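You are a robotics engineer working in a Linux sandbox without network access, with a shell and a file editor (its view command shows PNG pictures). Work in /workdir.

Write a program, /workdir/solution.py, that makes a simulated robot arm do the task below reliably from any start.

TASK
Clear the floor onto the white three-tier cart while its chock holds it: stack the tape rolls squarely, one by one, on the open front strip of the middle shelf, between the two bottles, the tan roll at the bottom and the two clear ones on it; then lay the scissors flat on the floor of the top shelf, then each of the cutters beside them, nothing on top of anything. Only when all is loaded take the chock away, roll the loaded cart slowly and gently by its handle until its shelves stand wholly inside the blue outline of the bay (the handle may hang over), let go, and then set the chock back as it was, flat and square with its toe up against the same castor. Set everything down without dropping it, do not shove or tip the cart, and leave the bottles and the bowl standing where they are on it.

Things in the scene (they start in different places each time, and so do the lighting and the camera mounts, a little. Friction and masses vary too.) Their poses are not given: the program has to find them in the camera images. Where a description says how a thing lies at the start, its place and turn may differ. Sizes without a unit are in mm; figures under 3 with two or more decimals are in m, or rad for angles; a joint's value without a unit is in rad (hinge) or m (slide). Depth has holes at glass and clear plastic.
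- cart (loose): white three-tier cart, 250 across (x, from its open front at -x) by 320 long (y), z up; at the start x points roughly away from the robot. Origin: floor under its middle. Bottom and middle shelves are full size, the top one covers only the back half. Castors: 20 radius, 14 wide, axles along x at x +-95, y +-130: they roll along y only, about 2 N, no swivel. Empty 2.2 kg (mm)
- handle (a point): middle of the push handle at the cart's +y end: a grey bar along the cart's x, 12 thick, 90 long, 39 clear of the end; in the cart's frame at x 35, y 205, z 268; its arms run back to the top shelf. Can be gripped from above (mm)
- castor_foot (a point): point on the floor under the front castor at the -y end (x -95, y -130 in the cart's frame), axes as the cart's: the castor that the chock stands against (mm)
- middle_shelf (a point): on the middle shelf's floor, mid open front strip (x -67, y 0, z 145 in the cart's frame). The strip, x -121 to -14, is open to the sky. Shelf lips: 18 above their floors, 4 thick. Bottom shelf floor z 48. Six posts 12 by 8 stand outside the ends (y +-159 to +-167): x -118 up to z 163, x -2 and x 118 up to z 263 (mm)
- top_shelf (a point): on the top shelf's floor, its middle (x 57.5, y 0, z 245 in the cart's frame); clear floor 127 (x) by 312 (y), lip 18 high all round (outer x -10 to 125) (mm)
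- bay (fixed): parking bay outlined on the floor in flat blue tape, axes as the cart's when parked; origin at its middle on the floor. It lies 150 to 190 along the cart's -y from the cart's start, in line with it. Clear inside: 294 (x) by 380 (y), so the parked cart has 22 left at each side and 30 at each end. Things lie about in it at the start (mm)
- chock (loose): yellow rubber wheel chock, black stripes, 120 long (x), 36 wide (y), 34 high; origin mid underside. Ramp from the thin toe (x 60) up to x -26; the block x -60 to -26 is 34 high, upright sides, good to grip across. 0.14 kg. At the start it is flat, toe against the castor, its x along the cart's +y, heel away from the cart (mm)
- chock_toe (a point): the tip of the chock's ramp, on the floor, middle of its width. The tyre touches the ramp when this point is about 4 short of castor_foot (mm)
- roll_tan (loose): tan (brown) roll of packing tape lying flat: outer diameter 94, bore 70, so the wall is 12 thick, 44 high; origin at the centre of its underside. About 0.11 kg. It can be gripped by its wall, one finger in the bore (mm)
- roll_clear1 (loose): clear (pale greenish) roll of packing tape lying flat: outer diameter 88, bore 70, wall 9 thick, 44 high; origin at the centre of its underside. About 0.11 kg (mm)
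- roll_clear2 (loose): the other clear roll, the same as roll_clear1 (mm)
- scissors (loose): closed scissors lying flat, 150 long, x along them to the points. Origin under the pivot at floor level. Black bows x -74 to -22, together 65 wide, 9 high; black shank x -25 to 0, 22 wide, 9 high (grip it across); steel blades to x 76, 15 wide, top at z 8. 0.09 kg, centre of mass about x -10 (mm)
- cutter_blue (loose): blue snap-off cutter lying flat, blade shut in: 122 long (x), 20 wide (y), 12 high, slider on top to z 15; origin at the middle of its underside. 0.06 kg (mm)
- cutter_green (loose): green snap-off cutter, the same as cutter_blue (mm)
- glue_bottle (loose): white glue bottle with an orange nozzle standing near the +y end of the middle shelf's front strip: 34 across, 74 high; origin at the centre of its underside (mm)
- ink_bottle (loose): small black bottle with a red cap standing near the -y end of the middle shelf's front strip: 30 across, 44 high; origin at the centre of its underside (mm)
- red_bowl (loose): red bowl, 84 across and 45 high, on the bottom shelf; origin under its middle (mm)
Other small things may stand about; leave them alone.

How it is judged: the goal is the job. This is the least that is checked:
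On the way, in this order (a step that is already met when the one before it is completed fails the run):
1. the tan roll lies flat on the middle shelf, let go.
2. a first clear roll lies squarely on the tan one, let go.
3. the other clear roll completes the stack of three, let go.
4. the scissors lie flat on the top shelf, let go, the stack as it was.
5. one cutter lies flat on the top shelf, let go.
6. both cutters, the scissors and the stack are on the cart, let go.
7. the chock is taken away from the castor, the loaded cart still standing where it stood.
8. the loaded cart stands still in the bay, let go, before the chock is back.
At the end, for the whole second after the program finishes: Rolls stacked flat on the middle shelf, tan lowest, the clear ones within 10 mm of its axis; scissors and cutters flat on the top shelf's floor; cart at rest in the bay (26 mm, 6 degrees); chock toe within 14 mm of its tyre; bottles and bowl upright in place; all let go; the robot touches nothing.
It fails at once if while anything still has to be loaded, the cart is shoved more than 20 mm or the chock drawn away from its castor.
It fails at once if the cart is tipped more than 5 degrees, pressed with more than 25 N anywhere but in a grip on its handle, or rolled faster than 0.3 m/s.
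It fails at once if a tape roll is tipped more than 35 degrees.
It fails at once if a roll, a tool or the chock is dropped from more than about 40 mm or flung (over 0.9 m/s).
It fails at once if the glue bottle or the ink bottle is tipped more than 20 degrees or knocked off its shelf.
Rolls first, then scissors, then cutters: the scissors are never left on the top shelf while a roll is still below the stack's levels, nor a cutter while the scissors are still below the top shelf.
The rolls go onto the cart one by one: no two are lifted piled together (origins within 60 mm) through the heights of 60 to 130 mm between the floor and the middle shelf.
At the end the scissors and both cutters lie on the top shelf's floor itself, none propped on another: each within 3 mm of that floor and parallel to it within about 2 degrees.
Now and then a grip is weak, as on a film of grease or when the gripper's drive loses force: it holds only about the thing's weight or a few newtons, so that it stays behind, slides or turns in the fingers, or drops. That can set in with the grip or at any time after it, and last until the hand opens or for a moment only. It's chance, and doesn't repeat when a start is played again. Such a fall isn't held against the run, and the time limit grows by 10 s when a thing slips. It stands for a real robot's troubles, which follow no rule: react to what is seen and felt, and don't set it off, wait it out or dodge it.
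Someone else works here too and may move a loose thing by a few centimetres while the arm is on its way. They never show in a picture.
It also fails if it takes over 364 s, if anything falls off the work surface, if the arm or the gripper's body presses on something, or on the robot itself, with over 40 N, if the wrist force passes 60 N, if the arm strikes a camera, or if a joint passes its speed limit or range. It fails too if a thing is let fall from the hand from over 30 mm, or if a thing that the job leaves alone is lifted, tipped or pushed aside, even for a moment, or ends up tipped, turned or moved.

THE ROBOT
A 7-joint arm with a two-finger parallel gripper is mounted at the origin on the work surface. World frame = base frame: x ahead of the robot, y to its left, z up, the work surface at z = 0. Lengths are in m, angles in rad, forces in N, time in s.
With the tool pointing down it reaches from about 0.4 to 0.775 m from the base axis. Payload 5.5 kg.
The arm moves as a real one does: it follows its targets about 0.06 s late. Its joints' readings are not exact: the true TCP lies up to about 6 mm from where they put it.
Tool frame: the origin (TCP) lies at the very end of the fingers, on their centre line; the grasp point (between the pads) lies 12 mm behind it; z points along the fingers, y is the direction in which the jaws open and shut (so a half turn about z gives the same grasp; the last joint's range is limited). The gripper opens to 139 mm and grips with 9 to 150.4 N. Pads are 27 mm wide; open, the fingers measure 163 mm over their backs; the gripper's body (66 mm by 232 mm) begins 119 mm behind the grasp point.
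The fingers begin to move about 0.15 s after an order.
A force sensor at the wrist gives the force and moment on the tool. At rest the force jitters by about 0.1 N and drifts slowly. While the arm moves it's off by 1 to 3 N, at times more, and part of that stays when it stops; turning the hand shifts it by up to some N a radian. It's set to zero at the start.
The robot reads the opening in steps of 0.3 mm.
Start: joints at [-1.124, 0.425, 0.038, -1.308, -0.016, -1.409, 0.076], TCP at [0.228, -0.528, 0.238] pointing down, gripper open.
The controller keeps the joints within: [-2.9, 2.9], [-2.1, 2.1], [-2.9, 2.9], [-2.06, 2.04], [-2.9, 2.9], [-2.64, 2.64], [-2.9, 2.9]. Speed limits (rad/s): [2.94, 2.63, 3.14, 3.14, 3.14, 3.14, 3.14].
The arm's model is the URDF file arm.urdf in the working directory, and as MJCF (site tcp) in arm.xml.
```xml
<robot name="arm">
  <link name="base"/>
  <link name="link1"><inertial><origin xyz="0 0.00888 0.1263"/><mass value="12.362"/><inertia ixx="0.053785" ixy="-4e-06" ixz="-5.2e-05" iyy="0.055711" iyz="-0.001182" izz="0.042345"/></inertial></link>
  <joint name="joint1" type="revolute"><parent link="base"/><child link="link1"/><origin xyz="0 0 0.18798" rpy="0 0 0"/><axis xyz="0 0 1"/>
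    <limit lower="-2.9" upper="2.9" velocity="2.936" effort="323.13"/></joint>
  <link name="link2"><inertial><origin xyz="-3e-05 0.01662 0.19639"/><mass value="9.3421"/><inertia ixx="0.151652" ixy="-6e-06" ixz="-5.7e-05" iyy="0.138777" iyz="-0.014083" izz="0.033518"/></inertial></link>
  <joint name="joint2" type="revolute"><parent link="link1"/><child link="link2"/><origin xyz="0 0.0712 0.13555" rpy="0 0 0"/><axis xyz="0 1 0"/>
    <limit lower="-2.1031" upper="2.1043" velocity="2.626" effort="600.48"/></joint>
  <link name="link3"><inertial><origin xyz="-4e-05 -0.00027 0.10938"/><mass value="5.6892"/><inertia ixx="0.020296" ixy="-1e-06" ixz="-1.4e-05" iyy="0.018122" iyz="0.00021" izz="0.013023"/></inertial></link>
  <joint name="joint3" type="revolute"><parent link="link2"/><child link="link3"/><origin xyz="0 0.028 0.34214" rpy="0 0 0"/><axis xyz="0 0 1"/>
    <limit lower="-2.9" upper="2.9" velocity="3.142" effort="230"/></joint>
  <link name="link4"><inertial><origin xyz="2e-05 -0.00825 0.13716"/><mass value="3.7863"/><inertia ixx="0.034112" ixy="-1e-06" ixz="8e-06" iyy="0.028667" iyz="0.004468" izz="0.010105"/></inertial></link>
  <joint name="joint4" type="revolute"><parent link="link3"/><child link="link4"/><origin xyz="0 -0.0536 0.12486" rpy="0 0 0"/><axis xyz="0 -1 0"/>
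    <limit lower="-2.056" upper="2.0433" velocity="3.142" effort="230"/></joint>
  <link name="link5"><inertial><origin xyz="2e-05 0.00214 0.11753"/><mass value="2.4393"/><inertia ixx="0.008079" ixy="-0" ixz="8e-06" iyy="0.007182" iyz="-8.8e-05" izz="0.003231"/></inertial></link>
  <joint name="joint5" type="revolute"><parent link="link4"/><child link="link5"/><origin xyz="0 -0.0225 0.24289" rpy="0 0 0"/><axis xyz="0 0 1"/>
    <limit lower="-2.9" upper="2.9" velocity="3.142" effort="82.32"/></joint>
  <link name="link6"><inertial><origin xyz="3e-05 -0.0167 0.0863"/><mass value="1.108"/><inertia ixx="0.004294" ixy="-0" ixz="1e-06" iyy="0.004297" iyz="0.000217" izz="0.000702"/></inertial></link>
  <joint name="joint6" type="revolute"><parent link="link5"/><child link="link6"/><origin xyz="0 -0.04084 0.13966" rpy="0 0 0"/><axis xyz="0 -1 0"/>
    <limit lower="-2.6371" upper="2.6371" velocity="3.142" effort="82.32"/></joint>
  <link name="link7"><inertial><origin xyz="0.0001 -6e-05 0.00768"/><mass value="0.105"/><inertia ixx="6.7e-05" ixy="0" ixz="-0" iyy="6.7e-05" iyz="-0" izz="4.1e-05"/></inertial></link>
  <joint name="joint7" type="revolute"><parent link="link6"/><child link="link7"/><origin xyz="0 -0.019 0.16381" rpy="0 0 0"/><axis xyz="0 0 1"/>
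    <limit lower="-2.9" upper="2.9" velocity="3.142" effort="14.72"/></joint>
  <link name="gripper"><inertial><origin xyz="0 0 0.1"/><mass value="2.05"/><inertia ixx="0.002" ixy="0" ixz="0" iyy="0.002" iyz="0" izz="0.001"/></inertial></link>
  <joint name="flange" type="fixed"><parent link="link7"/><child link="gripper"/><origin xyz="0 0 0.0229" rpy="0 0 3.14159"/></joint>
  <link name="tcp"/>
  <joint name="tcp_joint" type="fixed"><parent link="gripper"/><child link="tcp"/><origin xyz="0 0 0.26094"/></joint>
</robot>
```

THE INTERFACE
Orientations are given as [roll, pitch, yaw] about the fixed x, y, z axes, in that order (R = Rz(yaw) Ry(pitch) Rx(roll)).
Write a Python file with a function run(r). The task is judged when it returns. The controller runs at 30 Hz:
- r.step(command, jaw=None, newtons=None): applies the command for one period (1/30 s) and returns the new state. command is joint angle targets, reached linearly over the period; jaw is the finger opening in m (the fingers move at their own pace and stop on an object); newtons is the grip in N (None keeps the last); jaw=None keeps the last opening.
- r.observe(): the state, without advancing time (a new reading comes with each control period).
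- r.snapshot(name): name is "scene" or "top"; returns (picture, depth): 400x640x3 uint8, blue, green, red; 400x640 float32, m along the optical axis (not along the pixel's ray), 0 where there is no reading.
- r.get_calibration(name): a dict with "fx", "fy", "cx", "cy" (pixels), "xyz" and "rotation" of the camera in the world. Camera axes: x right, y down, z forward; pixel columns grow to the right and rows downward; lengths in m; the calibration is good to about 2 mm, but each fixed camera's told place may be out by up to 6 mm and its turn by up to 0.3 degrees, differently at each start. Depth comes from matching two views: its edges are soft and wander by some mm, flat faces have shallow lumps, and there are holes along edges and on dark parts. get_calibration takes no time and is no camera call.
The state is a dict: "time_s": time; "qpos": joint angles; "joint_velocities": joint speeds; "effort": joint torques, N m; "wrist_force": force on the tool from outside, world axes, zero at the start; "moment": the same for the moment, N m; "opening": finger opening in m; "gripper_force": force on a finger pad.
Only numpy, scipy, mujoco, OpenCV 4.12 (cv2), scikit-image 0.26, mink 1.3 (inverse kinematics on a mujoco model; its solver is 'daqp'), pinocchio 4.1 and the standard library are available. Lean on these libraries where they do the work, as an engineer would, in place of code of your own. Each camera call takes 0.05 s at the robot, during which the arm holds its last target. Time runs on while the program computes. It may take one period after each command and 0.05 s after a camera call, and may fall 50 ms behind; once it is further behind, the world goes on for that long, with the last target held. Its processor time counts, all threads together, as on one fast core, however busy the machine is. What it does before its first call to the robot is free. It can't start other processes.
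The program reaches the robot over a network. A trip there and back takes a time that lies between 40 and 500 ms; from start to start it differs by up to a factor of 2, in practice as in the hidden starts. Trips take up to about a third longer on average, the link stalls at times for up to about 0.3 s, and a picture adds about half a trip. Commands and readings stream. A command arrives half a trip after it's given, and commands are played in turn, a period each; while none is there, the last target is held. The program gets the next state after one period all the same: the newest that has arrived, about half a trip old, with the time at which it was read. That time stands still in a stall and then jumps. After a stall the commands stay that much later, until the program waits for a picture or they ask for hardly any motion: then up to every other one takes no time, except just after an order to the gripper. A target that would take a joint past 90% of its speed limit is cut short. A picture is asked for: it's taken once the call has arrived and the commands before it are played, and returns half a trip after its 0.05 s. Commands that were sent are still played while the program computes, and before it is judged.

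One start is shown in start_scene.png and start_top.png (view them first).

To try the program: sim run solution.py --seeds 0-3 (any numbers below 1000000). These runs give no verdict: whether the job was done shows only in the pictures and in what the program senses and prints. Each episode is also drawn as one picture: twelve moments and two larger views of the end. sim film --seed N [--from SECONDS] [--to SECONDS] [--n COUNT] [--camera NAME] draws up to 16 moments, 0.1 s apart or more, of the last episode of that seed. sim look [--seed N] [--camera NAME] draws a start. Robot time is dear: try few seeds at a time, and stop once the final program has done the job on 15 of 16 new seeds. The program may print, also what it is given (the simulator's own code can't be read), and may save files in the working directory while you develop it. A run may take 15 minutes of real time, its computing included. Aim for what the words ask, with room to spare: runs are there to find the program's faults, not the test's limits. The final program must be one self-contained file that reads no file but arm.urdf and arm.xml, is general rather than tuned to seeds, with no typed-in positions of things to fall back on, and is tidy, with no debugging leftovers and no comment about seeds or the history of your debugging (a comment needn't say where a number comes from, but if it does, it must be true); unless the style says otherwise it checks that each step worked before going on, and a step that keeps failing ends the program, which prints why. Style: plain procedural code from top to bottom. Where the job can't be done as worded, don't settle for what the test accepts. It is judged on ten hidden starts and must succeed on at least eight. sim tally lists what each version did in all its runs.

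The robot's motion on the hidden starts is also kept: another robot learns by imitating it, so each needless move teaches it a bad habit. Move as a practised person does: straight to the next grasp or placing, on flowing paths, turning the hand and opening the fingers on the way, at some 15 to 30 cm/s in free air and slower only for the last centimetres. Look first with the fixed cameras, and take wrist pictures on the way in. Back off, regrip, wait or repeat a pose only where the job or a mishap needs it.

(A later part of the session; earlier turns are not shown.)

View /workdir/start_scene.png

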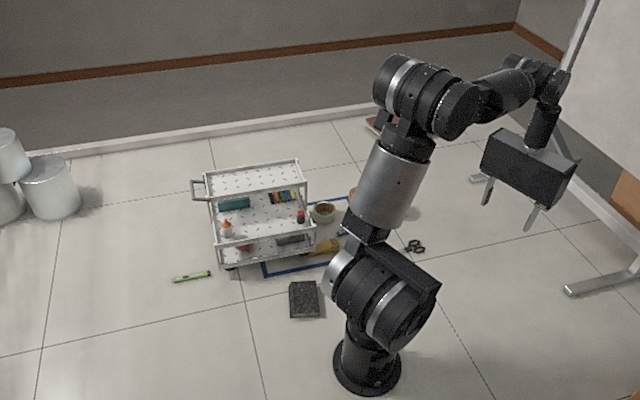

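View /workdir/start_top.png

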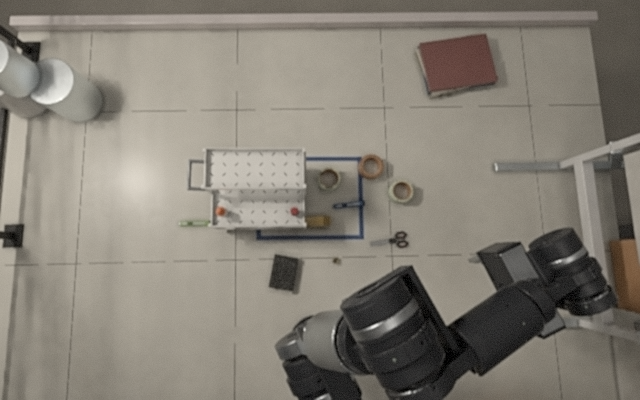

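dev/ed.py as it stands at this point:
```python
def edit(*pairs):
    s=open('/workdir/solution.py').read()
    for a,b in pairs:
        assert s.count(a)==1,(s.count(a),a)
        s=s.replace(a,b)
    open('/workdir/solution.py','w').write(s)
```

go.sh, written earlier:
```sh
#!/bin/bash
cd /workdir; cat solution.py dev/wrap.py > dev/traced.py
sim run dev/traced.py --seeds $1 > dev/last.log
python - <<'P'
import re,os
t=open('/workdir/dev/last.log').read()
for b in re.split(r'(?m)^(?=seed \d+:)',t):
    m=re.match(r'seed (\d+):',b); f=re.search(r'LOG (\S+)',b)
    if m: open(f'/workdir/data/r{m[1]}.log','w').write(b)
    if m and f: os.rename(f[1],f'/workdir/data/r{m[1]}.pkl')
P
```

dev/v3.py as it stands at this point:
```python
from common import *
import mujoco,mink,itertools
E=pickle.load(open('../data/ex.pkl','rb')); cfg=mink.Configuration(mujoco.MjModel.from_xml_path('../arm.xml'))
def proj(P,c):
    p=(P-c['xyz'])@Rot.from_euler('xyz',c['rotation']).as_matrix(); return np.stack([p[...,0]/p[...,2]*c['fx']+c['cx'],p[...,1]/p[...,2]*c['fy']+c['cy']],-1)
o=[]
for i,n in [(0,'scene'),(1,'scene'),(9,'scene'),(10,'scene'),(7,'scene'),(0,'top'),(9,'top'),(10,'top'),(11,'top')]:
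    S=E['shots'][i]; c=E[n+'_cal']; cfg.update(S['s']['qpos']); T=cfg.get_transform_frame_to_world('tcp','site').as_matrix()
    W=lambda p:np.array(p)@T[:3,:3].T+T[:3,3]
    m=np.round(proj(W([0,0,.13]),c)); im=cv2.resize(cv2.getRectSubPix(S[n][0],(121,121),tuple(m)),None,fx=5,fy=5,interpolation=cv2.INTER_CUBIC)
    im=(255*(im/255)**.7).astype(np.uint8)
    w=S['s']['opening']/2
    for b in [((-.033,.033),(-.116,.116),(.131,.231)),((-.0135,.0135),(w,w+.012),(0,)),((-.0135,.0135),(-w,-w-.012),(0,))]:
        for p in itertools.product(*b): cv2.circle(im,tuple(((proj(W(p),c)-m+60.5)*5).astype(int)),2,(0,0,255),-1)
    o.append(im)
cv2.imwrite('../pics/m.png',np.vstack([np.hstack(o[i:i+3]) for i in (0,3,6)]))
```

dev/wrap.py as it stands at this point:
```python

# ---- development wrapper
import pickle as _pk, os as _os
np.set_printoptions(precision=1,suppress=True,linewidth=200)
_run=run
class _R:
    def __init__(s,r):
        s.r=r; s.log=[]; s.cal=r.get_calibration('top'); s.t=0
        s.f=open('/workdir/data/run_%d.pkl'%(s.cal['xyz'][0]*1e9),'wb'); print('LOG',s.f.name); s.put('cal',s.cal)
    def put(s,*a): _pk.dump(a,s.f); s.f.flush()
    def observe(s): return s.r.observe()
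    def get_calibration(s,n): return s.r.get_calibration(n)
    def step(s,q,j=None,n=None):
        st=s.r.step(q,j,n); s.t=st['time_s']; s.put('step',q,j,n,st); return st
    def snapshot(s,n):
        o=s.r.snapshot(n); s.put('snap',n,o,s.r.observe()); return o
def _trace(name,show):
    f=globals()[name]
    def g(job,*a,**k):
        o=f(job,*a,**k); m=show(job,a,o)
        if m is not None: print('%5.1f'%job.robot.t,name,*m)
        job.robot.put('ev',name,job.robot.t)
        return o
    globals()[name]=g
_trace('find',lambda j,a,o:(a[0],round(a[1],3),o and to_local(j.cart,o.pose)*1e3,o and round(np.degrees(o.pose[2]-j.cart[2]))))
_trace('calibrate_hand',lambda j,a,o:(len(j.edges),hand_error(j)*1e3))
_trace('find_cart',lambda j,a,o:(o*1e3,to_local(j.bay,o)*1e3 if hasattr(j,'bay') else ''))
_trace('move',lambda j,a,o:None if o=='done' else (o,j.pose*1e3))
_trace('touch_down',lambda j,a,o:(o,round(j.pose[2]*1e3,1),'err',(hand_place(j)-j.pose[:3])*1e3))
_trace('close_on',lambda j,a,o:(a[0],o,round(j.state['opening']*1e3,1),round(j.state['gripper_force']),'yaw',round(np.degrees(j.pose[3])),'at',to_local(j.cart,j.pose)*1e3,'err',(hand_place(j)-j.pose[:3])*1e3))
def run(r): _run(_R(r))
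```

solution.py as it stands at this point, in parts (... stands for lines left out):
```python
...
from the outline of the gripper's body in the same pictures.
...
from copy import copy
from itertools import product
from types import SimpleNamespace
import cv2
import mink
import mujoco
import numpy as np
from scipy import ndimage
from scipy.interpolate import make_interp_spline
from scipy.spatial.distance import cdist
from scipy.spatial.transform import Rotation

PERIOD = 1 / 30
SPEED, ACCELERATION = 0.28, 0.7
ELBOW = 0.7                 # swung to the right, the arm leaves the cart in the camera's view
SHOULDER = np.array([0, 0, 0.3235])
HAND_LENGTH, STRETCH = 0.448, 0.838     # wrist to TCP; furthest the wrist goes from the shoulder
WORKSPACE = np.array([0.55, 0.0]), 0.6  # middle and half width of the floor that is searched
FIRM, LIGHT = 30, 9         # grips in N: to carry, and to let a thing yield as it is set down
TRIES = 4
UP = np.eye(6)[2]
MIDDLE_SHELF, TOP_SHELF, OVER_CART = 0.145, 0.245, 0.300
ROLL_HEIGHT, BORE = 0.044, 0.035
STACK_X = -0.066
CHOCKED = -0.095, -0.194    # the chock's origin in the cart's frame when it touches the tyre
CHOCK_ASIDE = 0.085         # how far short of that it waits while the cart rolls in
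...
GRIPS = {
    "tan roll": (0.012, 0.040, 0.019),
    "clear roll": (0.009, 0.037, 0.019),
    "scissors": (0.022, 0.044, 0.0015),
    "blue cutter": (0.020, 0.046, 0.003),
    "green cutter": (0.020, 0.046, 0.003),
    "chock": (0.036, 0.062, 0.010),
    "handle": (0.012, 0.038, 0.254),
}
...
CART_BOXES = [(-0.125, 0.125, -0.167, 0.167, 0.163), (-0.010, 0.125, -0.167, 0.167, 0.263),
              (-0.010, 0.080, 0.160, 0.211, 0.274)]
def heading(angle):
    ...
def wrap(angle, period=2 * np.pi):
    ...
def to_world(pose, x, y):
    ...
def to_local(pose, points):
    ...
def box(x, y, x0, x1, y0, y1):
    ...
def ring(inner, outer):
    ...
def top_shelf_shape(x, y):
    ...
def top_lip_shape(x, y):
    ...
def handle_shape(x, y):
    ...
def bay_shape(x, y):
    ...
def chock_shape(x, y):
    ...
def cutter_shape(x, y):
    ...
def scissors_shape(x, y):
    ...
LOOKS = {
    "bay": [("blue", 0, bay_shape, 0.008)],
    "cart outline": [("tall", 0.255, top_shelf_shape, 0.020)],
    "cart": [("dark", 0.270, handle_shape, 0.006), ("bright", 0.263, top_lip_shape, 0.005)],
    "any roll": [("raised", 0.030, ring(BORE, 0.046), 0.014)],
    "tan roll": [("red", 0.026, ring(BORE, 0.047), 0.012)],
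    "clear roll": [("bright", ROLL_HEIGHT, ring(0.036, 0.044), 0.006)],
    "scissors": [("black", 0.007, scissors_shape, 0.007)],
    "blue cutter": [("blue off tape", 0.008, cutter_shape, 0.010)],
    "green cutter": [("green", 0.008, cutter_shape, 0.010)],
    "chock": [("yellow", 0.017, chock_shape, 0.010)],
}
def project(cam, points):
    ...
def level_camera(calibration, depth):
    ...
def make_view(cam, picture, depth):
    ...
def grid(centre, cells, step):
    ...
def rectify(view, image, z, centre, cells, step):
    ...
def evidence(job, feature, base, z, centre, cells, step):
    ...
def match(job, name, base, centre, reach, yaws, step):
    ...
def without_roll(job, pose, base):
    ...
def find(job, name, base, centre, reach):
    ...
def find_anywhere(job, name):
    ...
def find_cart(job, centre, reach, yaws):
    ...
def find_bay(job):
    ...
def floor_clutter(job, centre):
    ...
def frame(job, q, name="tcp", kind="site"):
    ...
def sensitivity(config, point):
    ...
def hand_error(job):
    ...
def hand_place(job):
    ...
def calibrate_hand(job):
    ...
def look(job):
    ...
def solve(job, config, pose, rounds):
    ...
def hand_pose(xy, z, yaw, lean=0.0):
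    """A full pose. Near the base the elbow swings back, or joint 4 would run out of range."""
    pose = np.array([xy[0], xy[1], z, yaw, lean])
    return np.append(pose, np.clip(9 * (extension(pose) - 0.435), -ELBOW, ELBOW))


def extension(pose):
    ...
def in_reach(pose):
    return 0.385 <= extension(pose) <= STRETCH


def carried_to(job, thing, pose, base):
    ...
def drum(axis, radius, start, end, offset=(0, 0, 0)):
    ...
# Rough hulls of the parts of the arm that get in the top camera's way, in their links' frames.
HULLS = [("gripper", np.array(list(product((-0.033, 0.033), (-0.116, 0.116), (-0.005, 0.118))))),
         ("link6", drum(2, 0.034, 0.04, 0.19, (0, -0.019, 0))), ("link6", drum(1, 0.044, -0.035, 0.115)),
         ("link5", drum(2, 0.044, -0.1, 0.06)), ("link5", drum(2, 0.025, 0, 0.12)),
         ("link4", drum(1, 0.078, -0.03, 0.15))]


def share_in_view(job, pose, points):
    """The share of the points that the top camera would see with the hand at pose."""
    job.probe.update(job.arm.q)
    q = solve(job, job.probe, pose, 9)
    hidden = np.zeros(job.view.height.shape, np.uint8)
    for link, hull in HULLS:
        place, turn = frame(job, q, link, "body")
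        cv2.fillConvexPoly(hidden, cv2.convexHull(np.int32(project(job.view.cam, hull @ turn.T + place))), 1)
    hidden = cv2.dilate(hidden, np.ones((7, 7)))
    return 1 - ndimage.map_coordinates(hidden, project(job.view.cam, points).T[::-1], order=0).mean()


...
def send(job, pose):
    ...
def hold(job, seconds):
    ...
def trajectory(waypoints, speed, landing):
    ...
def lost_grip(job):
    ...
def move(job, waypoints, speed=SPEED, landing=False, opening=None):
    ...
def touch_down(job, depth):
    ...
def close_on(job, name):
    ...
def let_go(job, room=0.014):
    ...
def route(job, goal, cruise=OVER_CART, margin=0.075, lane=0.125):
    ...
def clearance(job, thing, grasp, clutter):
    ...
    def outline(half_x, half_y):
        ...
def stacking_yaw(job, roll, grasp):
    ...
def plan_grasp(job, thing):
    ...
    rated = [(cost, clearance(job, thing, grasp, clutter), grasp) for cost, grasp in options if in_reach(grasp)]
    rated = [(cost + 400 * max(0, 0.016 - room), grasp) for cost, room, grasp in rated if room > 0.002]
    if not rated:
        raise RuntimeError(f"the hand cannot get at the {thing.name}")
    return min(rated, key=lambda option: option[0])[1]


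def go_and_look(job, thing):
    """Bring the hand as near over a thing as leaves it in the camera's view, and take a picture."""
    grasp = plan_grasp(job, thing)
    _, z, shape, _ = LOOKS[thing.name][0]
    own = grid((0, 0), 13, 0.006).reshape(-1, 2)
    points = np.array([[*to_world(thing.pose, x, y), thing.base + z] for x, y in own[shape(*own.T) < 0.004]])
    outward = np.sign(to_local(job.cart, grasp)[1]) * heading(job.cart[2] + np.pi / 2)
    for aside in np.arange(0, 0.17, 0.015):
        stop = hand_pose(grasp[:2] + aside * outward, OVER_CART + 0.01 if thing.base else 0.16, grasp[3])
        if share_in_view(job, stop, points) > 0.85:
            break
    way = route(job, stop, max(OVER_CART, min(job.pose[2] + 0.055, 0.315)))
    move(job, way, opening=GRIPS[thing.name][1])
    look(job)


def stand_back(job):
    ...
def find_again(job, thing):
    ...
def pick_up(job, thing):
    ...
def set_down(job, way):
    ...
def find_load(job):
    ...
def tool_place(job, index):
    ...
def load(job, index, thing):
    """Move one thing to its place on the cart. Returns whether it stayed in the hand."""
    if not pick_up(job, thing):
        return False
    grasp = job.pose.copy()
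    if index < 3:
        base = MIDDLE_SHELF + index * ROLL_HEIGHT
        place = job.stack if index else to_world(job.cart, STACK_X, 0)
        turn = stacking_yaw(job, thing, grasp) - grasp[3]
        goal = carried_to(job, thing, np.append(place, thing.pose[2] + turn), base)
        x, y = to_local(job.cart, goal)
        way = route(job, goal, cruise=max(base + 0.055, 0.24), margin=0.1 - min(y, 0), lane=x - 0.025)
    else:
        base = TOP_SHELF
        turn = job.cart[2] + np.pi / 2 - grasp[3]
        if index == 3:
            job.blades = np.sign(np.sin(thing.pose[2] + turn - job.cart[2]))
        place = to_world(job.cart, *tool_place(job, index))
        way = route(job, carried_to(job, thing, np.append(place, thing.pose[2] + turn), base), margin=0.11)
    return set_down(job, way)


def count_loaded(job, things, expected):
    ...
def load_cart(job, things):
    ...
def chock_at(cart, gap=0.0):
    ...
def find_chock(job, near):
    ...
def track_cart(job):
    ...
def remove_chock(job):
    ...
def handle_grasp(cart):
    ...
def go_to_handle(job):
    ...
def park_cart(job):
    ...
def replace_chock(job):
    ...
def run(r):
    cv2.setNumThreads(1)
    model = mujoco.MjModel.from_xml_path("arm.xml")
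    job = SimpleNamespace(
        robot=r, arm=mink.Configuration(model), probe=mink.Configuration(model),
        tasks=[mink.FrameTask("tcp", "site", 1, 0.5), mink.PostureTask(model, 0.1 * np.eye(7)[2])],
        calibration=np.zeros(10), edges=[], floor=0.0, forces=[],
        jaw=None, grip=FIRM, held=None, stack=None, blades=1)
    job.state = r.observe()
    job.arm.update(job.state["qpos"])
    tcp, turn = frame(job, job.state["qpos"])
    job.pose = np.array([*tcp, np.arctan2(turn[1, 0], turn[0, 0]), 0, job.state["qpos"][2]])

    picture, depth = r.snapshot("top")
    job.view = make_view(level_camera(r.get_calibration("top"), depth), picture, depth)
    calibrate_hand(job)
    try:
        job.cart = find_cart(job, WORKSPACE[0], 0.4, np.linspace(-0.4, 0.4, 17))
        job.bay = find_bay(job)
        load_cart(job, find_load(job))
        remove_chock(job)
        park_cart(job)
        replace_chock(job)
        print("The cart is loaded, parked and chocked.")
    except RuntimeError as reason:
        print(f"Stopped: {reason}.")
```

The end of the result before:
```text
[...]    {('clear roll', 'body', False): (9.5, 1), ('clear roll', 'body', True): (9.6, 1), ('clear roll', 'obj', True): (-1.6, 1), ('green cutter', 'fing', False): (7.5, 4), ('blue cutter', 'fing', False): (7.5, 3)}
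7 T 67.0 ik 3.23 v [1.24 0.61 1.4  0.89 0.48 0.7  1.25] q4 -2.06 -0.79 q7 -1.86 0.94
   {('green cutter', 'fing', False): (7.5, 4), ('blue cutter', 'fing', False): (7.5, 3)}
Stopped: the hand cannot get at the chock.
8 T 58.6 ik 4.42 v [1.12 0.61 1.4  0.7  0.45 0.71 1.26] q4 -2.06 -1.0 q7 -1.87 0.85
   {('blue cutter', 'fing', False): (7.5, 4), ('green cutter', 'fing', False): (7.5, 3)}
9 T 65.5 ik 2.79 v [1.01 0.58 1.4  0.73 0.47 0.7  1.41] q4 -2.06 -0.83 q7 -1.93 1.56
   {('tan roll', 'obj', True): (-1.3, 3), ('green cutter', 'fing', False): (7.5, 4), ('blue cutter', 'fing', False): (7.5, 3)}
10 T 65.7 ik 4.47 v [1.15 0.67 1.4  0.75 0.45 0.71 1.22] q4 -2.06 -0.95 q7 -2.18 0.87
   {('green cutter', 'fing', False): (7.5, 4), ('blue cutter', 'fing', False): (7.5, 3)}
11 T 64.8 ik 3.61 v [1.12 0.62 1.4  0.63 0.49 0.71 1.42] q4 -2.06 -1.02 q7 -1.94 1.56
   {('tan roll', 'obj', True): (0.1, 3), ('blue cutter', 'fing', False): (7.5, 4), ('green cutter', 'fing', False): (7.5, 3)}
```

```bash
cd /workdir/dev; python - <<'E'
import mujoco,mink,numpy as np
c=mink.Configuration(mujoco.MjModel.from_xml_path('../arm.xml'))
for q3 in(-.7,-.35,0,.35,.7):
    c.update(np.array([0,.4,q3,-2.0,-q3/2,-1,0])); T=c.get_transform_frame_to_world('tcp','site').as_matrix(); d=np.linalg.norm(T[:3,3]-.448*T[:3,2]-[0,0,.3235]); print(q3,d,(d*d-.125**2)**.5)
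from ed import edit
edit(('''    pose = np.array([xy[0], xy[1], z, yaw, lean])
    return np.append(pose, np.clip(9 * (extension(pose) - 0.435), -ELBOW, ELBOW))
''','''    elbow = np.interp(np.hypot(xy[0], xy[1]), (0.39, 0.53), (-ELBOW, ELBOW))
    return np.array([xy[0], xy[1], z, yaw, lean, elbow])
'''),('''        x, y = to_local(job.cart, goal)
        way = route(job, goal, cruise=max(base + 0.055, 0.24), margin=0.1 - min(y, 0), lane=x - 0.025)
''','''        overhang = (to_local(job.cart, [thing.pose[:2], place]) - to_local(job.cart, [grasp, goal])).max(axis=0)
        way = route(job, goal, max(base + 0.055, 0.24), 0.1 + max(overhang[1], 0), STACK_X - 0.02 - overhang[0])
'''),("0.385 <= ext","0.4 <= ext"))
E
python dry2.py | grep -v "^The"
```

```text
-0.7 0.4035123206282234 0.383662863590906
-0.35 0.43212114027582743 0.41364680570902673
0 0.4661344527924393 0.4490616083346547
0.35 0.5017469494891053 0.4859269506022718
0.7 0.5353298664106826 0.5205315224568818
0 T 66.8 ik 0.02 v [1.13 0.57 1.4  0.82 0.58 0.73 1.26] q4 -1.99 -0.78 q7 -1.84 0.93
   {('blue cutter', 'fing', False): (7.5, 4), ('green cutter', 'fing', False): (7.5, 3)}
1 T 69.2 ik 0.01 v [1.13 0.56 1.4  0.71 0.54 0.71 1.36] q4 -1.98 -0.91 q7 -2.58 0.87
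   {('green cutter', 'fing', False): (7.5, 4), ('blue cutter', 'obj', True): (6.3, 7), ('blue cutter', 'fing', False): (7.5, 3)}
2 T 66.9 ik 0.01 v [1.16 0.57 1.4  0.66 0.57 0.71 1.22] q4 -1.99 -0.91 q7 -1.97 0.88
   {('blue cutter', 'fing', False): (7.5, 4), ('green cutter', 'fing', False): (7.5, 3)}
3 T 67.6 ik 0.01 v [1.12 0.54 1.4  0.59 0.6  0.72 1.21] q4 -1.99 -1.02 q7 -2.02 0.85
   {('green cutter', 'fing', False): (7.5, 4), ('blue cutter', 'fing', False): (7.5, 3)}
4 T 68.0 ik 0.01 v [1.15 0.5  1.4  0.81 0.66 0.72 1.22] q4 -1.96 -0.75 q7 -1.97 0.92
   {('green cutter', 'fing', False): (7.5, 4), ('blue cutter', 'fing', False): (7.5, 3)}
Stopped: the hand cannot get at the chock.
5 T 59.0 ik 0.0 v [1.06 0.5  1.4  0.62 0.6  0.72 1.24] q4 -1.96 -0.95 q7 -2.26 1.26
   {('tan roll', 'obj', True): (8.5, 0), ('green cutter', 'fing', False): (7.5, 4), ('blue cutter', 'fing', False): (7.5, 3)}
Stopped: the hand cannot get at the chock.
6 T 58.9 ik 0.0 v [1.01 0.57 1.4  0.85 0.45 0.71 1.31] q4 -1.97 -0.72 q7 -1.89 0.81
   {('clear roll', 'body', False): (9.5, 1), ('clear roll', 'body', True): (9.6, 1), ('clear roll', 'obj', True): (-1.6, 1), ('green cutter', 'fing', False): (7.5, 4), ('blue cutter', 'fing', False): (7.5, 3)}
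7 T 68.2 ik 0.0 v [1.15 0.53 1.4  0.79 0.6  0.73 1.24] q4 -1.97 -0.79 q7 -1.95 0.94
   {('green cutter', 'fing', False): (7.5, 4), ('blue cutter', 'fing', False): (7.5, 3)}
Stopped: the hand cannot get at the chock.
8 T 60.1 ik 0.01 v [1.2  0.47 1.4  0.7  0.6  0.71 1.17] q4 -1.98 -1.0 q7 -1.91 0.85
   {('blue cutter', 'fing', False): (7.5, 4), ('green cutter', 'fing', False): (7.5, 3)}
9 T 66.0 ik 0.02 v [1.01 0.5  1.4  0.73 0.52 0.7  1.35] q4 -1.99 -0.83 q7 -1.93 1.56
   {('green cutter', 'fing', False): (7.5, 4), ('blue cutter', 'fing', False): (7.5, 3)}
10 T 67.0 ik 0.01 v [1.14 0.54 1.4  0.75 0.63 0.71 1.21] q4 -1.98 -0.95 q7 -2.24 0.87
   {('green cutter', 'fing', False): (7.5, 4), ('blue cutter', 'fing', False): (7.5, 3)}
11 T 66.7 ik 0.0 v [1.18 0.46 1.4  0.57 0.6  0.71 1.23] q4 -1.98 -1.02 q7 -1.95 1.56
   {('blue cutter', 'fing', False): (7.5, 4), ('green cutter', 'fing', False): (7.5, 3)}
```

```bash
cd /workdir/dev; python - <<'E'
from ed import edit
edit(("ELBOW = 0.7 ","ELBOW = 0.5 "),("(0.39, 0.53), (-ELBOW, ELBOW)","(0.38, 0.50), (-0.7, ELBOW)"),
('''def go_and_look(job, thing):
    """Bring the hand as near over a thing as leaves it in the camera's view, and take a picture."""
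    grasp = plan_grasp(job, thing)
    _, z, shape, _ = LOOKS[thing.name][0]
    own = grid((0, 0), 13, 0.006).reshape(-1, 2)
    points = np.array([[*to_world(thing.pose, x, y), thing.base + z] for x, y in own[shape(*own.T) < 0.004]])
''','''def face_points(thing):
    _, z, shape, _ = LOOKS[thing.name][0]
    own = grid((0, 0), 13, 0.006).reshape(-1, 2)
    return np.array([[*to_world(thing.pose, x, y), thing.base + z] for x, y in own[shape(*own.T) < 0.004]])


def go_and_look(job, thing):
    """Bring the hand as near over a thing as leaves it, and what was last loaded, in view. Look."""
    grasp = plan_grasp(job, thing)
    watched = [face_points(other) for other in (thing, job.placed) if other]
    job.placed = None
'''),("share_in_view(job, stop, points) > 0.85","share_in_view(job, stop, watched) > 0.85"),
('''def share_in_view(job, pose, points):
    """The share of the points that the top camera would see with the hand at pose."""''','''def share_in_view(job, pose, clouds):
    """The least share of any of the clouds of points that the camera sees with the hand at pose."""'''),
("    return 1 - ndimage.map_coordinates(hidden, project(job.view.cam, points).T[::-1], order=0).mean()",
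"""    return min(1 - ndimage.map_coordinates(hidden, project(job.view.cam, points).T[::-1], order=0).mean()
               for points in clouds)"""),
("    return set_down(job, way)\n","    job.placed = SimpleNamespace(name=thing.name, pose=np.append(place, thing.pose[2] + turn), base=base)\n    return set_down(job, way)\n"),
("held=None, stack","held=None, placed=None, stack"))
E
sed -i "s/^def run(r): _run/_trace('go_and_look',lambda j,a,o:(a[0].name,(j.pose[:2]-a[0].pose[:2])*1e3))\n&/" wrap.py; time ./go.sh 0; cat last.log
```

```text
seed 0: ran (52.98 s, 0.58 s of it while the program computed)
  peaks (forces smoothed over 0.04 s; joint_speed as a share of its limit): {'wrist_N': 53.88, 'joint_speed': 0.41}
  printed:
    LOG /workdir/data/run_341281548.pkl
      0.0 calibrate_hand 34 [ 5.4 -0.5 -0. ]
      0.0 find_cart [564. 168. -89.] 
      0.0 find clear roll 0 [ 111.8 -442.8] 5
      0.0 find clear roll 0 [ 111.8 -442.8] 5
      0.0 find clear roll 0 [  59.4 -328. ] 5
      0.0 find clear roll 0 [  59.4 -328. ] 5
      0.0 find blue cutter 0 [ -27.4 -333.8] 85
      0.0 find green cutter 0 [-149.3  199.5] 93
      0.0 find tan roll 0 [ -25.1 -584.5] 5
      0.0 find scissors 0 [-119.7 -369.1] 80
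      2.6 calibrate_hand 64 [ 5.7  0.4 -0. ]
      2.6 go_and_look tan roll [  3.3 -84.7]
      2.6 find tan roll 0 [ -25.1 -584.5] 5
      5.0 close_on tan roll True 13.4 29 yaw 10 at [ -14.5 -624.2] err [-0.  -0.1  0.1]
      5.7 move lost [ 490.6 -418.3  117.9  172.8    0.   478.6]
      6.8 calibrate_hand 92 [ 5.6  0.4 -0. ]
      6.8 find tan roll 0.145 None None
    The tan roll is not in its place.
      6.8 find tan roll 0 [ -24.5 -591.5] 5
      8.2 calibrate_hand 120 [ 5.6  0.6 -0. ]
      8.2 go_and_look tan roll [  4.3 -70.2]
      8.2 find tan roll 0 [ -24.6 -590.5] 5
     10.5 close_on tan roll True 12.3 27 yaw 10 at [ -14.  -630.1] err [ 0.1 -0.1  0.1]
     15.0 touch_down True 164.3 err [ 0.2 -0.1 -0.1]
     18.3 calibrate_hand 159 [ 5.2  0.1 -0. ]
     18.3 go_and_look clear roll [  1.2 -99.5]
     18.3 find tan roll 0.145 [-59.8  -2.5] 5
     18.3 find clear roll 0 [ 111.8 -442.8] 5
     20.7 close_on clear roll True 9.3 30 yaw 10 at [ 122. -481.] err [-0.  -0.2  0.1]
     24.9 touch_down True 209.5 err [ 0.3 -0.3 -0. ]
     27.8 calibrate_hand 159 [ 5.1  0.1 -0. ]
     27.8 go_and_look clear roll [-46.  -71.2]
     27.8 find clear roll 0.189 None None
     27.8 find clear roll 0.189 None None
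     27.8 find tan roll 0.145 [-60.8  -1.5] 5
     29.7 calibrate_hand 166 [ 5.3 -0.3 -0. ]
     29.7 find clear roll 0.189 None None
     29.7 find clear roll 0.189 None None
     29.7 find tan roll 0.145 [-60.8  -1.5] 5
    The clear roll is not in its place.
     29.7 find clear roll 0 [  59.4 -328. ] 5
     31.7 calibrate_hand 166 [ 5.1  0.  -0. ]
     31.7 go_and_look clear roll [-46.  -71.2]
     31.7 find clear roll 0 [  57.2 -326.2] 5
     34.1 close_on clear roll True 10.3 31 yaw 85 at [  17.7 -326.2] err [ 0.1 -0.1  0.1]
     38.2 touch_down True 208.0 err [-0.   0.1 -0.2]
     41.0 calibrate_hand 166 [ 5.1  0.  -0. ]
     41.0 go_and_look clear roll [-46.  -71.2]
     41.0 find clear roll 0.189 None None
     41.0 find clear roll 0.189 None None
     41.0 find tan roll 0.145 [-60.8  -2.5] 5
     42.7 calibrate_hand 173 [ 5.3 -0.4 -0. ]
     42.7 find clear roll 0.189 None None
     42.7 find clear roll 0.189 None None
     42.7 find tan roll 0.145 [-60.8  -1.5] 5
    The clear roll is not in its place.
     42.7 find clear roll 0 None None
     42.7 find clear roll 0.233 None None
     42.7 find clear roll 0.189 None None
     42.7 find clear roll 0.189 None None
     42.7 find clear roll 0.145 [-17.9 110.8] 5
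     42.7 find clear roll 0.145 [-17.9 110.8] 5
     46.3 calibrate_hand 220 [ 6.4 -0.7 -0. ]
     46.3 go_and_look clear roll [-36.   17.6]
     46.3 find clear roll 0.145 [-18.9 110.8] 5
     47.7 move touched [ 515.7  283.5  201.2 1481.8    0.   500. ]
     51.2 calibrate_hand 227 [ 5.2 -0.5 -0. ]
     51.2 find clear roll 0.189 None None
     51.2 find clear roll 0.189 None None
     51.2 find tan roll 0.145 None None
     51.2 find tan roll 0.145 None None
    The tan roll is not in its place.
     51.2 find tan roll 0 None None
     51.2 find tan roll 0.245 None None
     51.2 find tan roll 0.145 None None
     51.2 find tan roll 0.145 None None
     51.2 find tan roll 0.145 None None
    Stopped: the tan roll is nowhere to be seen lying flat.
seed 0 drawn, picture: /workdir/pics/film_15_0.png
1 run

real	1m18.219s
user	0m0.056s
sys	0m0.012s
```

```bash
cd /workdir/dev; cat > rl.py <<'E'
import sys,os,pickle; sys.path[:0]=['/workdir']
import numpy as np,cv2,mujoco,mink, solution as S
from types import SimpleNamespace as NS
np.set_printoptions(precision=1,suppress=True,linewidth=200)
cfg=mink.Configuration(mujoco.MjModel.from_xml_path('/workdir/arm.xml'))
def fk(q): cfg.update(q); return cfg.data.site('tcp').xpos.copy()
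def read(s):
    f=open(f'/workdir/data/r{s}.pkl','rb'); L=[]
    try:
        while 1: L.append(pickle.load(f))
    except Exception: return L
def views(s):
    L=read(s); sn=[l for l in L if l[0]=='snap' and l[1]=='top']; cam=S.level_camera(L[0][1],sn[0][2][1])
    V=[S.make_view(cam,*l[2]) for l in sn]
    for v,l in zip(V,sn): v.pic=l[2][0]; v.state=l[3]
    return V
def job0(V):
    j=NS(view=V[0]); j.cart=S.find_cart(j,S.WORKSPACE[0],.4,np.linspace(-.4,.4,17)); j.bay=S.find_bay(j); return j
if __name__=='__main__':
    s=sys.argv[2]
    if sys.argv[1]=='pics':
        o=[]
        for v in views(s):
            im=cv2.resize(v.pic[100:300,160:480],None,fx=1.5,fy=1.5,interpolation=cv2.INTER_CUBIC); cv2.putText(im,'%d %.1f'%(len(o),v.state['time_s']),(5,20),0,.6,(0,0,255),2); o.append(im)
        o+=[o[0]*0]*(-len(o)%4); cv2.imwrite('/workdir/pics/m.png',np.vstack([np.hstack(o[i:i+4]) for i in range(0,len(o),4)]))
    else:
        a,b=map(float,sys.argv[3:5]); k=int(sys.argv[5]) if len(sys.argv)>5 else 1
        for l in [l for l in read(s) if l[0]=='step' and a<=l[4]['time_s']<=b][::k]:
            st=l[4]; print('%.2f'%st['time_s'],fk(l[1])*1e3,fk(st['qpos'])*1e3,st['wrist_force'],l[2] and round(l[2]*1e3),l[3],'%.1f %.1f'%(st['opening']*1e3,st['gripper_force']))
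E
python rl.py pics 0; python rl.py log 0 4.2 5.8 2; echo; python rl.py log 0 13.8 15.9 2; echo; python rl.py log 0 37.3 38.6 2
```

View /workdir/pics/m.png

View /workdir/pics/film_15_0.png

```text
4.20 [ 488.3 -452.8   21.7] [ 488.4 -453.    29.1] [-4.3 -2.4 -0. ] 40 30 40.1 0.0
4.28 [ 488.3 -452.8   20.6] [ 488.4 -453.1   26.2] [-4.2 -2.3 -0. ] 40 30 40.1 0.0
4.33 [ 488.3 -452.8   19.9] [ 488.4 -453.1   24.2] [-4.7 -2.2 -0.5] 40 30 40.1 0.0
4.40 [ 488.3 -452.8   19.2] [ 488.4 -453.    22.4] [-4.9 -2.2 -0.4] 40 30 40.1 0.0
4.47 [ 488.3 -452.8   19. ] [ 488.3 -452.9   20.9] [-4.5 -2.1 -0.6] 40 30 40.1 0.0
4.53 [ 488.3 -452.8   19. ] [ 488.3 -452.9   20.1] [-4.5 -2.1 -0.3] 0.0 30 40.1 0.0
4.59 [ 488.3 -452.8   19. ] [ 488.3 -452.9   19.6] [-4.4 -2.3 -0.1] 0.0 30 40.1 0.0
4.67 [ 488.3 -452.8   19. ] [ 488.3 -452.9   19.2] [-4.6 -2.4 -0.3] 0.0 30 40.1 0.0
4.73 [ 488.3 -452.8   19. ] [ 488.3 -452.9   19.1] [-4.6 -2.3  0. ] 0.0 30 40.1 0.0
4.80 [ 488.3 -452.8   19. ] [ 488.3 -452.9   19.1] [-4.6 -2.3 -0. ] 0.0 30 38.8 0.0
4.88 [ 488.3 -452.8   19. ] [ 488.3 -452.9   19.1] [-4.5 -1.7 -0.1] 0.0 30 24.0 0.1
4.93 [ 488.3 -452.8   19. ] [ 488.3 -452.9   19.1] [-4.6 -2.1  0.4] 0.0 30 13.4 29.0
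4.99 [ 488.3 -452.8   19.3] [ 488.3 -452.9   19.1] [-4.1 -2.1 -0.1] 0.0 30 13.4 28.8
5.07 [ 488.3 -452.8   21.1] [ 488.3 -452.9   19.1] [-4.2 -2.  -0.1] 0.0 30 13.4 28.8
5.13 [ 488.3 -452.8   25.5] [ 488.3 -452.9   19.1] [-5.  -2.6 -0.1] 0.0 30 13.0 12.4
5.20 [ 488.3 -452.8   33.3] [ 488.3 -452.9   19.1] [-4.7 -2.3 -0.2] 0.0 30 12.7 3.5
5.27 [ 488.3 -452.8   44.2] [ 488.1 -452.8   19.2] [-3.9 -3.2 -1.4] 0.0 30 12.7 3.0
5.33 [ 488.3 -452.8   58.1] [ 487.1 -452.    21.3] [-4.4 -2.3 -2.9] 0.0 30 12.7 2.9
5.40 [ 488.2 -451.2   73.5] [ 486.6 -451.6   27.6] [-4.6 -1.5 -3.3] 0.0 30 12.7 3.0
5.47 [ 487.6 -445.1   88. ] [ 486.4 -452.1   38.4] [-5.1 -1.8 -2. ] 0.0 30 12.0 2.8
5.53 [ 486.5 -434.1  101.3] [ 486.7 -452.9   52.7] [-4.4 -2.8 -0.5] 0.0 30 3.4 0.0
5.60 [ 485.6 -424.9  111.3] [ 487.2 -452.7   68.8] [-4.4 -3.8  1. ] 0.0 30 1.0 0.0
5.67 [ 485.1 -419.7  116.8] [ 487.4 -448.6   83.8] [-2.9 -4.8  1.5] 0.0 30 0.3 0.0
5.73 [ 485.  -418.7  117.9] [ 486.7 -439.6   97.4] [-3.8 -4.   1.1] 0.0 30 0.3 0.0
5.80 [ 485.  -418.7  117.9] [ 486.1 -428.9  110.2] [-4.9 -0.4  1.3] 0.0 30 0.3 0.0

13.82 [500.8 132.3 175.3] [500.8 132.3 189.8] [-4.9 -2.7 -1.8] 0.0 9 12.7 9.1
13.88 [500.8 132.3 172.9] [501.  132.1 185. ] [-5.  -2.3 -1.7] 0.0 9 12.7 9.1
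13.95 [500.8 132.3 170.9] [501.  131.9 180.8] [-5.4 -2.3 -1.4] 0.0 9 12.7 9.1
14.02 [500.8 132.3 169.4] [501.  131.8 177.3] [-4.7 -2.1 -1.6] 0.0 9 12.7 9.1
14.08 [500.8 132.3 168.4] [501.  131.7 174.4] [-4.6 -2.  -1.1] 0.0 9 12.7 9.1
14.15 [500.8 132.3 167.7] [501.  131.6 172.1] [-4.6 -1.7 -1.6] 0.0 9 12.7 9.1
14.22 [500.8 132.3 167.1] [501.  131.5 170.2] [-4.4 -2.3 -1.6] 0.0 9 12.7 9.1
14.28 [500.8 132.3 167. ] [501.  131.5 168.9] [-4.6 -2.2 -1.6] 0.0 9 12.7 9.1
14.35 [500.8 132.3 166.7] [501.  131.4 168.1] [-4.5 -2.4 -1.5] 0.0 9 12.7 9.1
14.42 [500.8 132.3 166.2] [501.  131.6 167.5] [-4.4 -2.3 -1.3] 0.0 9 12.7 9.1
14.48 [500.8 132.3 165.7] [500.9 131.8 167.1] [-4.6 -2.3 -1.4] 0.0 9 12.7 9.1
14.55 [500.8 132.3 165.3] [500.9 132.  167.1] [-4.7 -2.3 -1.1] 0.0 9 12.7 9.1
14.62 [500.8 132.3 165.1] [501.  132.1 166.7] [-4.5 -2.5 -1.2] 0.0 9 12.7 9.1
14.68 [500.8 132.3 164.7] [500.9 132.2 166.2] [-4.6 -2.2 -1.4] 0.0 9 12.7 9.1
14.76 [500.8 132.3 164.1] [500.8 132.2 165.5] [-4.6 -2.3 -1.6] 0.0 9 12.7 9.1
14.82 [500.8 132.3 163.6] [500.7 132.2 165.1] [-4.6 -2.2 -1.3] 0.0 9 12.7 9.1
14.88 [500.8 132.3 163.1] [500.8 132.2 164.7] [-4.4 -2.7 -0.9] 0.0 9 12.7 9.1
14.95 [500.8 132.3 162.6] [500.9 132.2 164.3] [-5.1 -2.8  3.9] 0.0 9 12.7 9.2
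15.02 [500.8 132.3 164.3] [501.  132.1 164.1] [-6.9 -3.4 11.9] 27 9 12.7 9.2
15.08 [500.8 132.3 164.3] [501.2 132.  164. ] [-7.9 -3.6 16.1] 27 9 12.7 9.4
15.15 [500.8 132.3 164.3] [501.3 132.  163.8] [-8.4 -3.7 18.4] 27 9 12.7 9.5
15.22 [500.8 132.3 164.3] [501.3 132.  164. ] [-7.8 -1.9 10.1] 27 9 12.7 9.4
15.29 [500.8 132.3 164.3] [501.3 132.  164. ] [-7.8 -2.4 10.3] 27 9 12.7 9.4
15.35 [500.8 132.3 164.3] [501.3 132.  163.9] [-3.8 -2.2  0.9] 27 9 18.9 0.0
15.42 [500.8 132.3 165.2] [501.2 132.1 163.9] [-4.8 -2.3 -0.1] 27 9 24.7 0.0
15.48 [500.8 132.3 168.2] [501.1 132.2 163.9] [-4.8 -2.4  0. ] 27 9 26.1 0.0
15.55 [500.8 132.3 174.3] [501.  132.3 163.9] [-4.5 -2.4 -0.1] 27 9 26.4 0.0
15.62 [500.8 132.3 183.6] [500.4 132.2 164.1] [-4.1 -2.4 -0.4] 27 9 26.8 0.0
15.68 [500.8 132.3 196.1] [499.8 132.2 165.7] [-4.  -2.3 -1.9] 27 9 26.8 0.0
15.75 [500.8 132.3 211.6] [499.4 132.4 170.6] [-3.9 -2.5 -2.1] 37 9 26.8 0.0
15.82 [500.8 132.3 229.6] [499.5 132.7 179.3] [-4.4 -2.1 -1.7] 37 9 26.8 0.0
15.88 [500.9 132.  248.3] [499.7 132.9 191.5] [-3.9 -1.9 -1.8] 37 9 26.8 0.0

37.31 [459.3 175.3 212.1] [459.4 174.8 216.5] [-3.2 -7.4 -1.1] 0.0 9 11.0 9.2
37.38 [459.3 175.3 211.4] [459.5 174.8 214.7] [-3.  -7.1 -0.9] 0.0 9 11.0 9.2
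37.44 [459.3 175.3 211. ] [459.5 174.7 213.2] [-3.2 -7.2 -1.4] 0.0 9 11.0 9.2
37.52 [459.3 175.3 210.9] [459.4 174.8 212.2] [-3.2 -7.3 -1.2] 0.0 9 11.0 9.2
37.58 [459.3 175.3 210.4] [459.5 175.  211.6] [-3.2 -7.2 -1.1] 0.0 9 11.0 9.2
37.64 [459.3 175.3 209.8] [459.4 175.1 211.2] [-3.3 -7.2 -1.3] 0.0 9 11.0 9.2
37.71 [459.3 175.3 209.3] [459.4 175.1 211. ] [-3.4 -7.2 -0.9] 0.0 9 11.0 9.2
37.77 [459.3 175.3 209.1] [459.5 175.2 210.7] [-3.4 -7.2 -0.8] 0.0 9 11.0 9.2
37.84 [459.3 175.3 208.6] [459.4 175.3 210.1] [-3.4 -7.1 -0.8] 0.0 9 11.0 9.2
37.91 [459.3 175.3 208.1] [459.4 175.3 209.5] [-3.4 -7.3 -0.9] 0.0 9 11.0 9.2
37.97 [459.3 175.3 207.6] [459.3 175.3 209.1] [-3.4 -7.  -1.2] 0.0 9 11.0 9.2
38.04 [459.3 175.3 207.1] [459.3 175.3 208.7] [-3.4 -6.9 -0.8] 0.0 9 11.0 9.2
38.11 [459.3 175.3 206.7] [459.4 175.3 208.2] [-3.4 -7.  -0.7] 0.0 9 11.0 9.2
38.17 [459.3 175.3 208. ] [459.3 175.3 207.8] [-5.8 -6.9  8.4] 0.0 9 11.0 9.2
38.24 [459.3 175.3 208. ] [459.3 175.3 207.7] [-7.4 -7.1 13.5] 25 9 11.0 9.2
38.32 [459.3 175.3 208. ] [459.3 175.4 207.5] [-8.9 -6.9 18.4] 25 9 11.0 9.2
38.38 [459.3 175.3 208. ] [459.3 175.4 207.5] [-8.4 -7.5 15.3] 25 9 11.0 9.2
38.44 [459.3 175.3 208. ] [459.4 175.4 207.7] [-7.7 -7.5 11.7] 25 9 11.0 9.2
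38.51 [459.3 175.3 208. ] [459.4 175.4 207.6] [-4.1 -7.6  0.8] 25 9 12.0 0.0
38.58 [459.3 175.3 208.3] [459.4 175.4 207.6] [-2.9 -7.4 -0.1] 25 9 21.3 0.0
```

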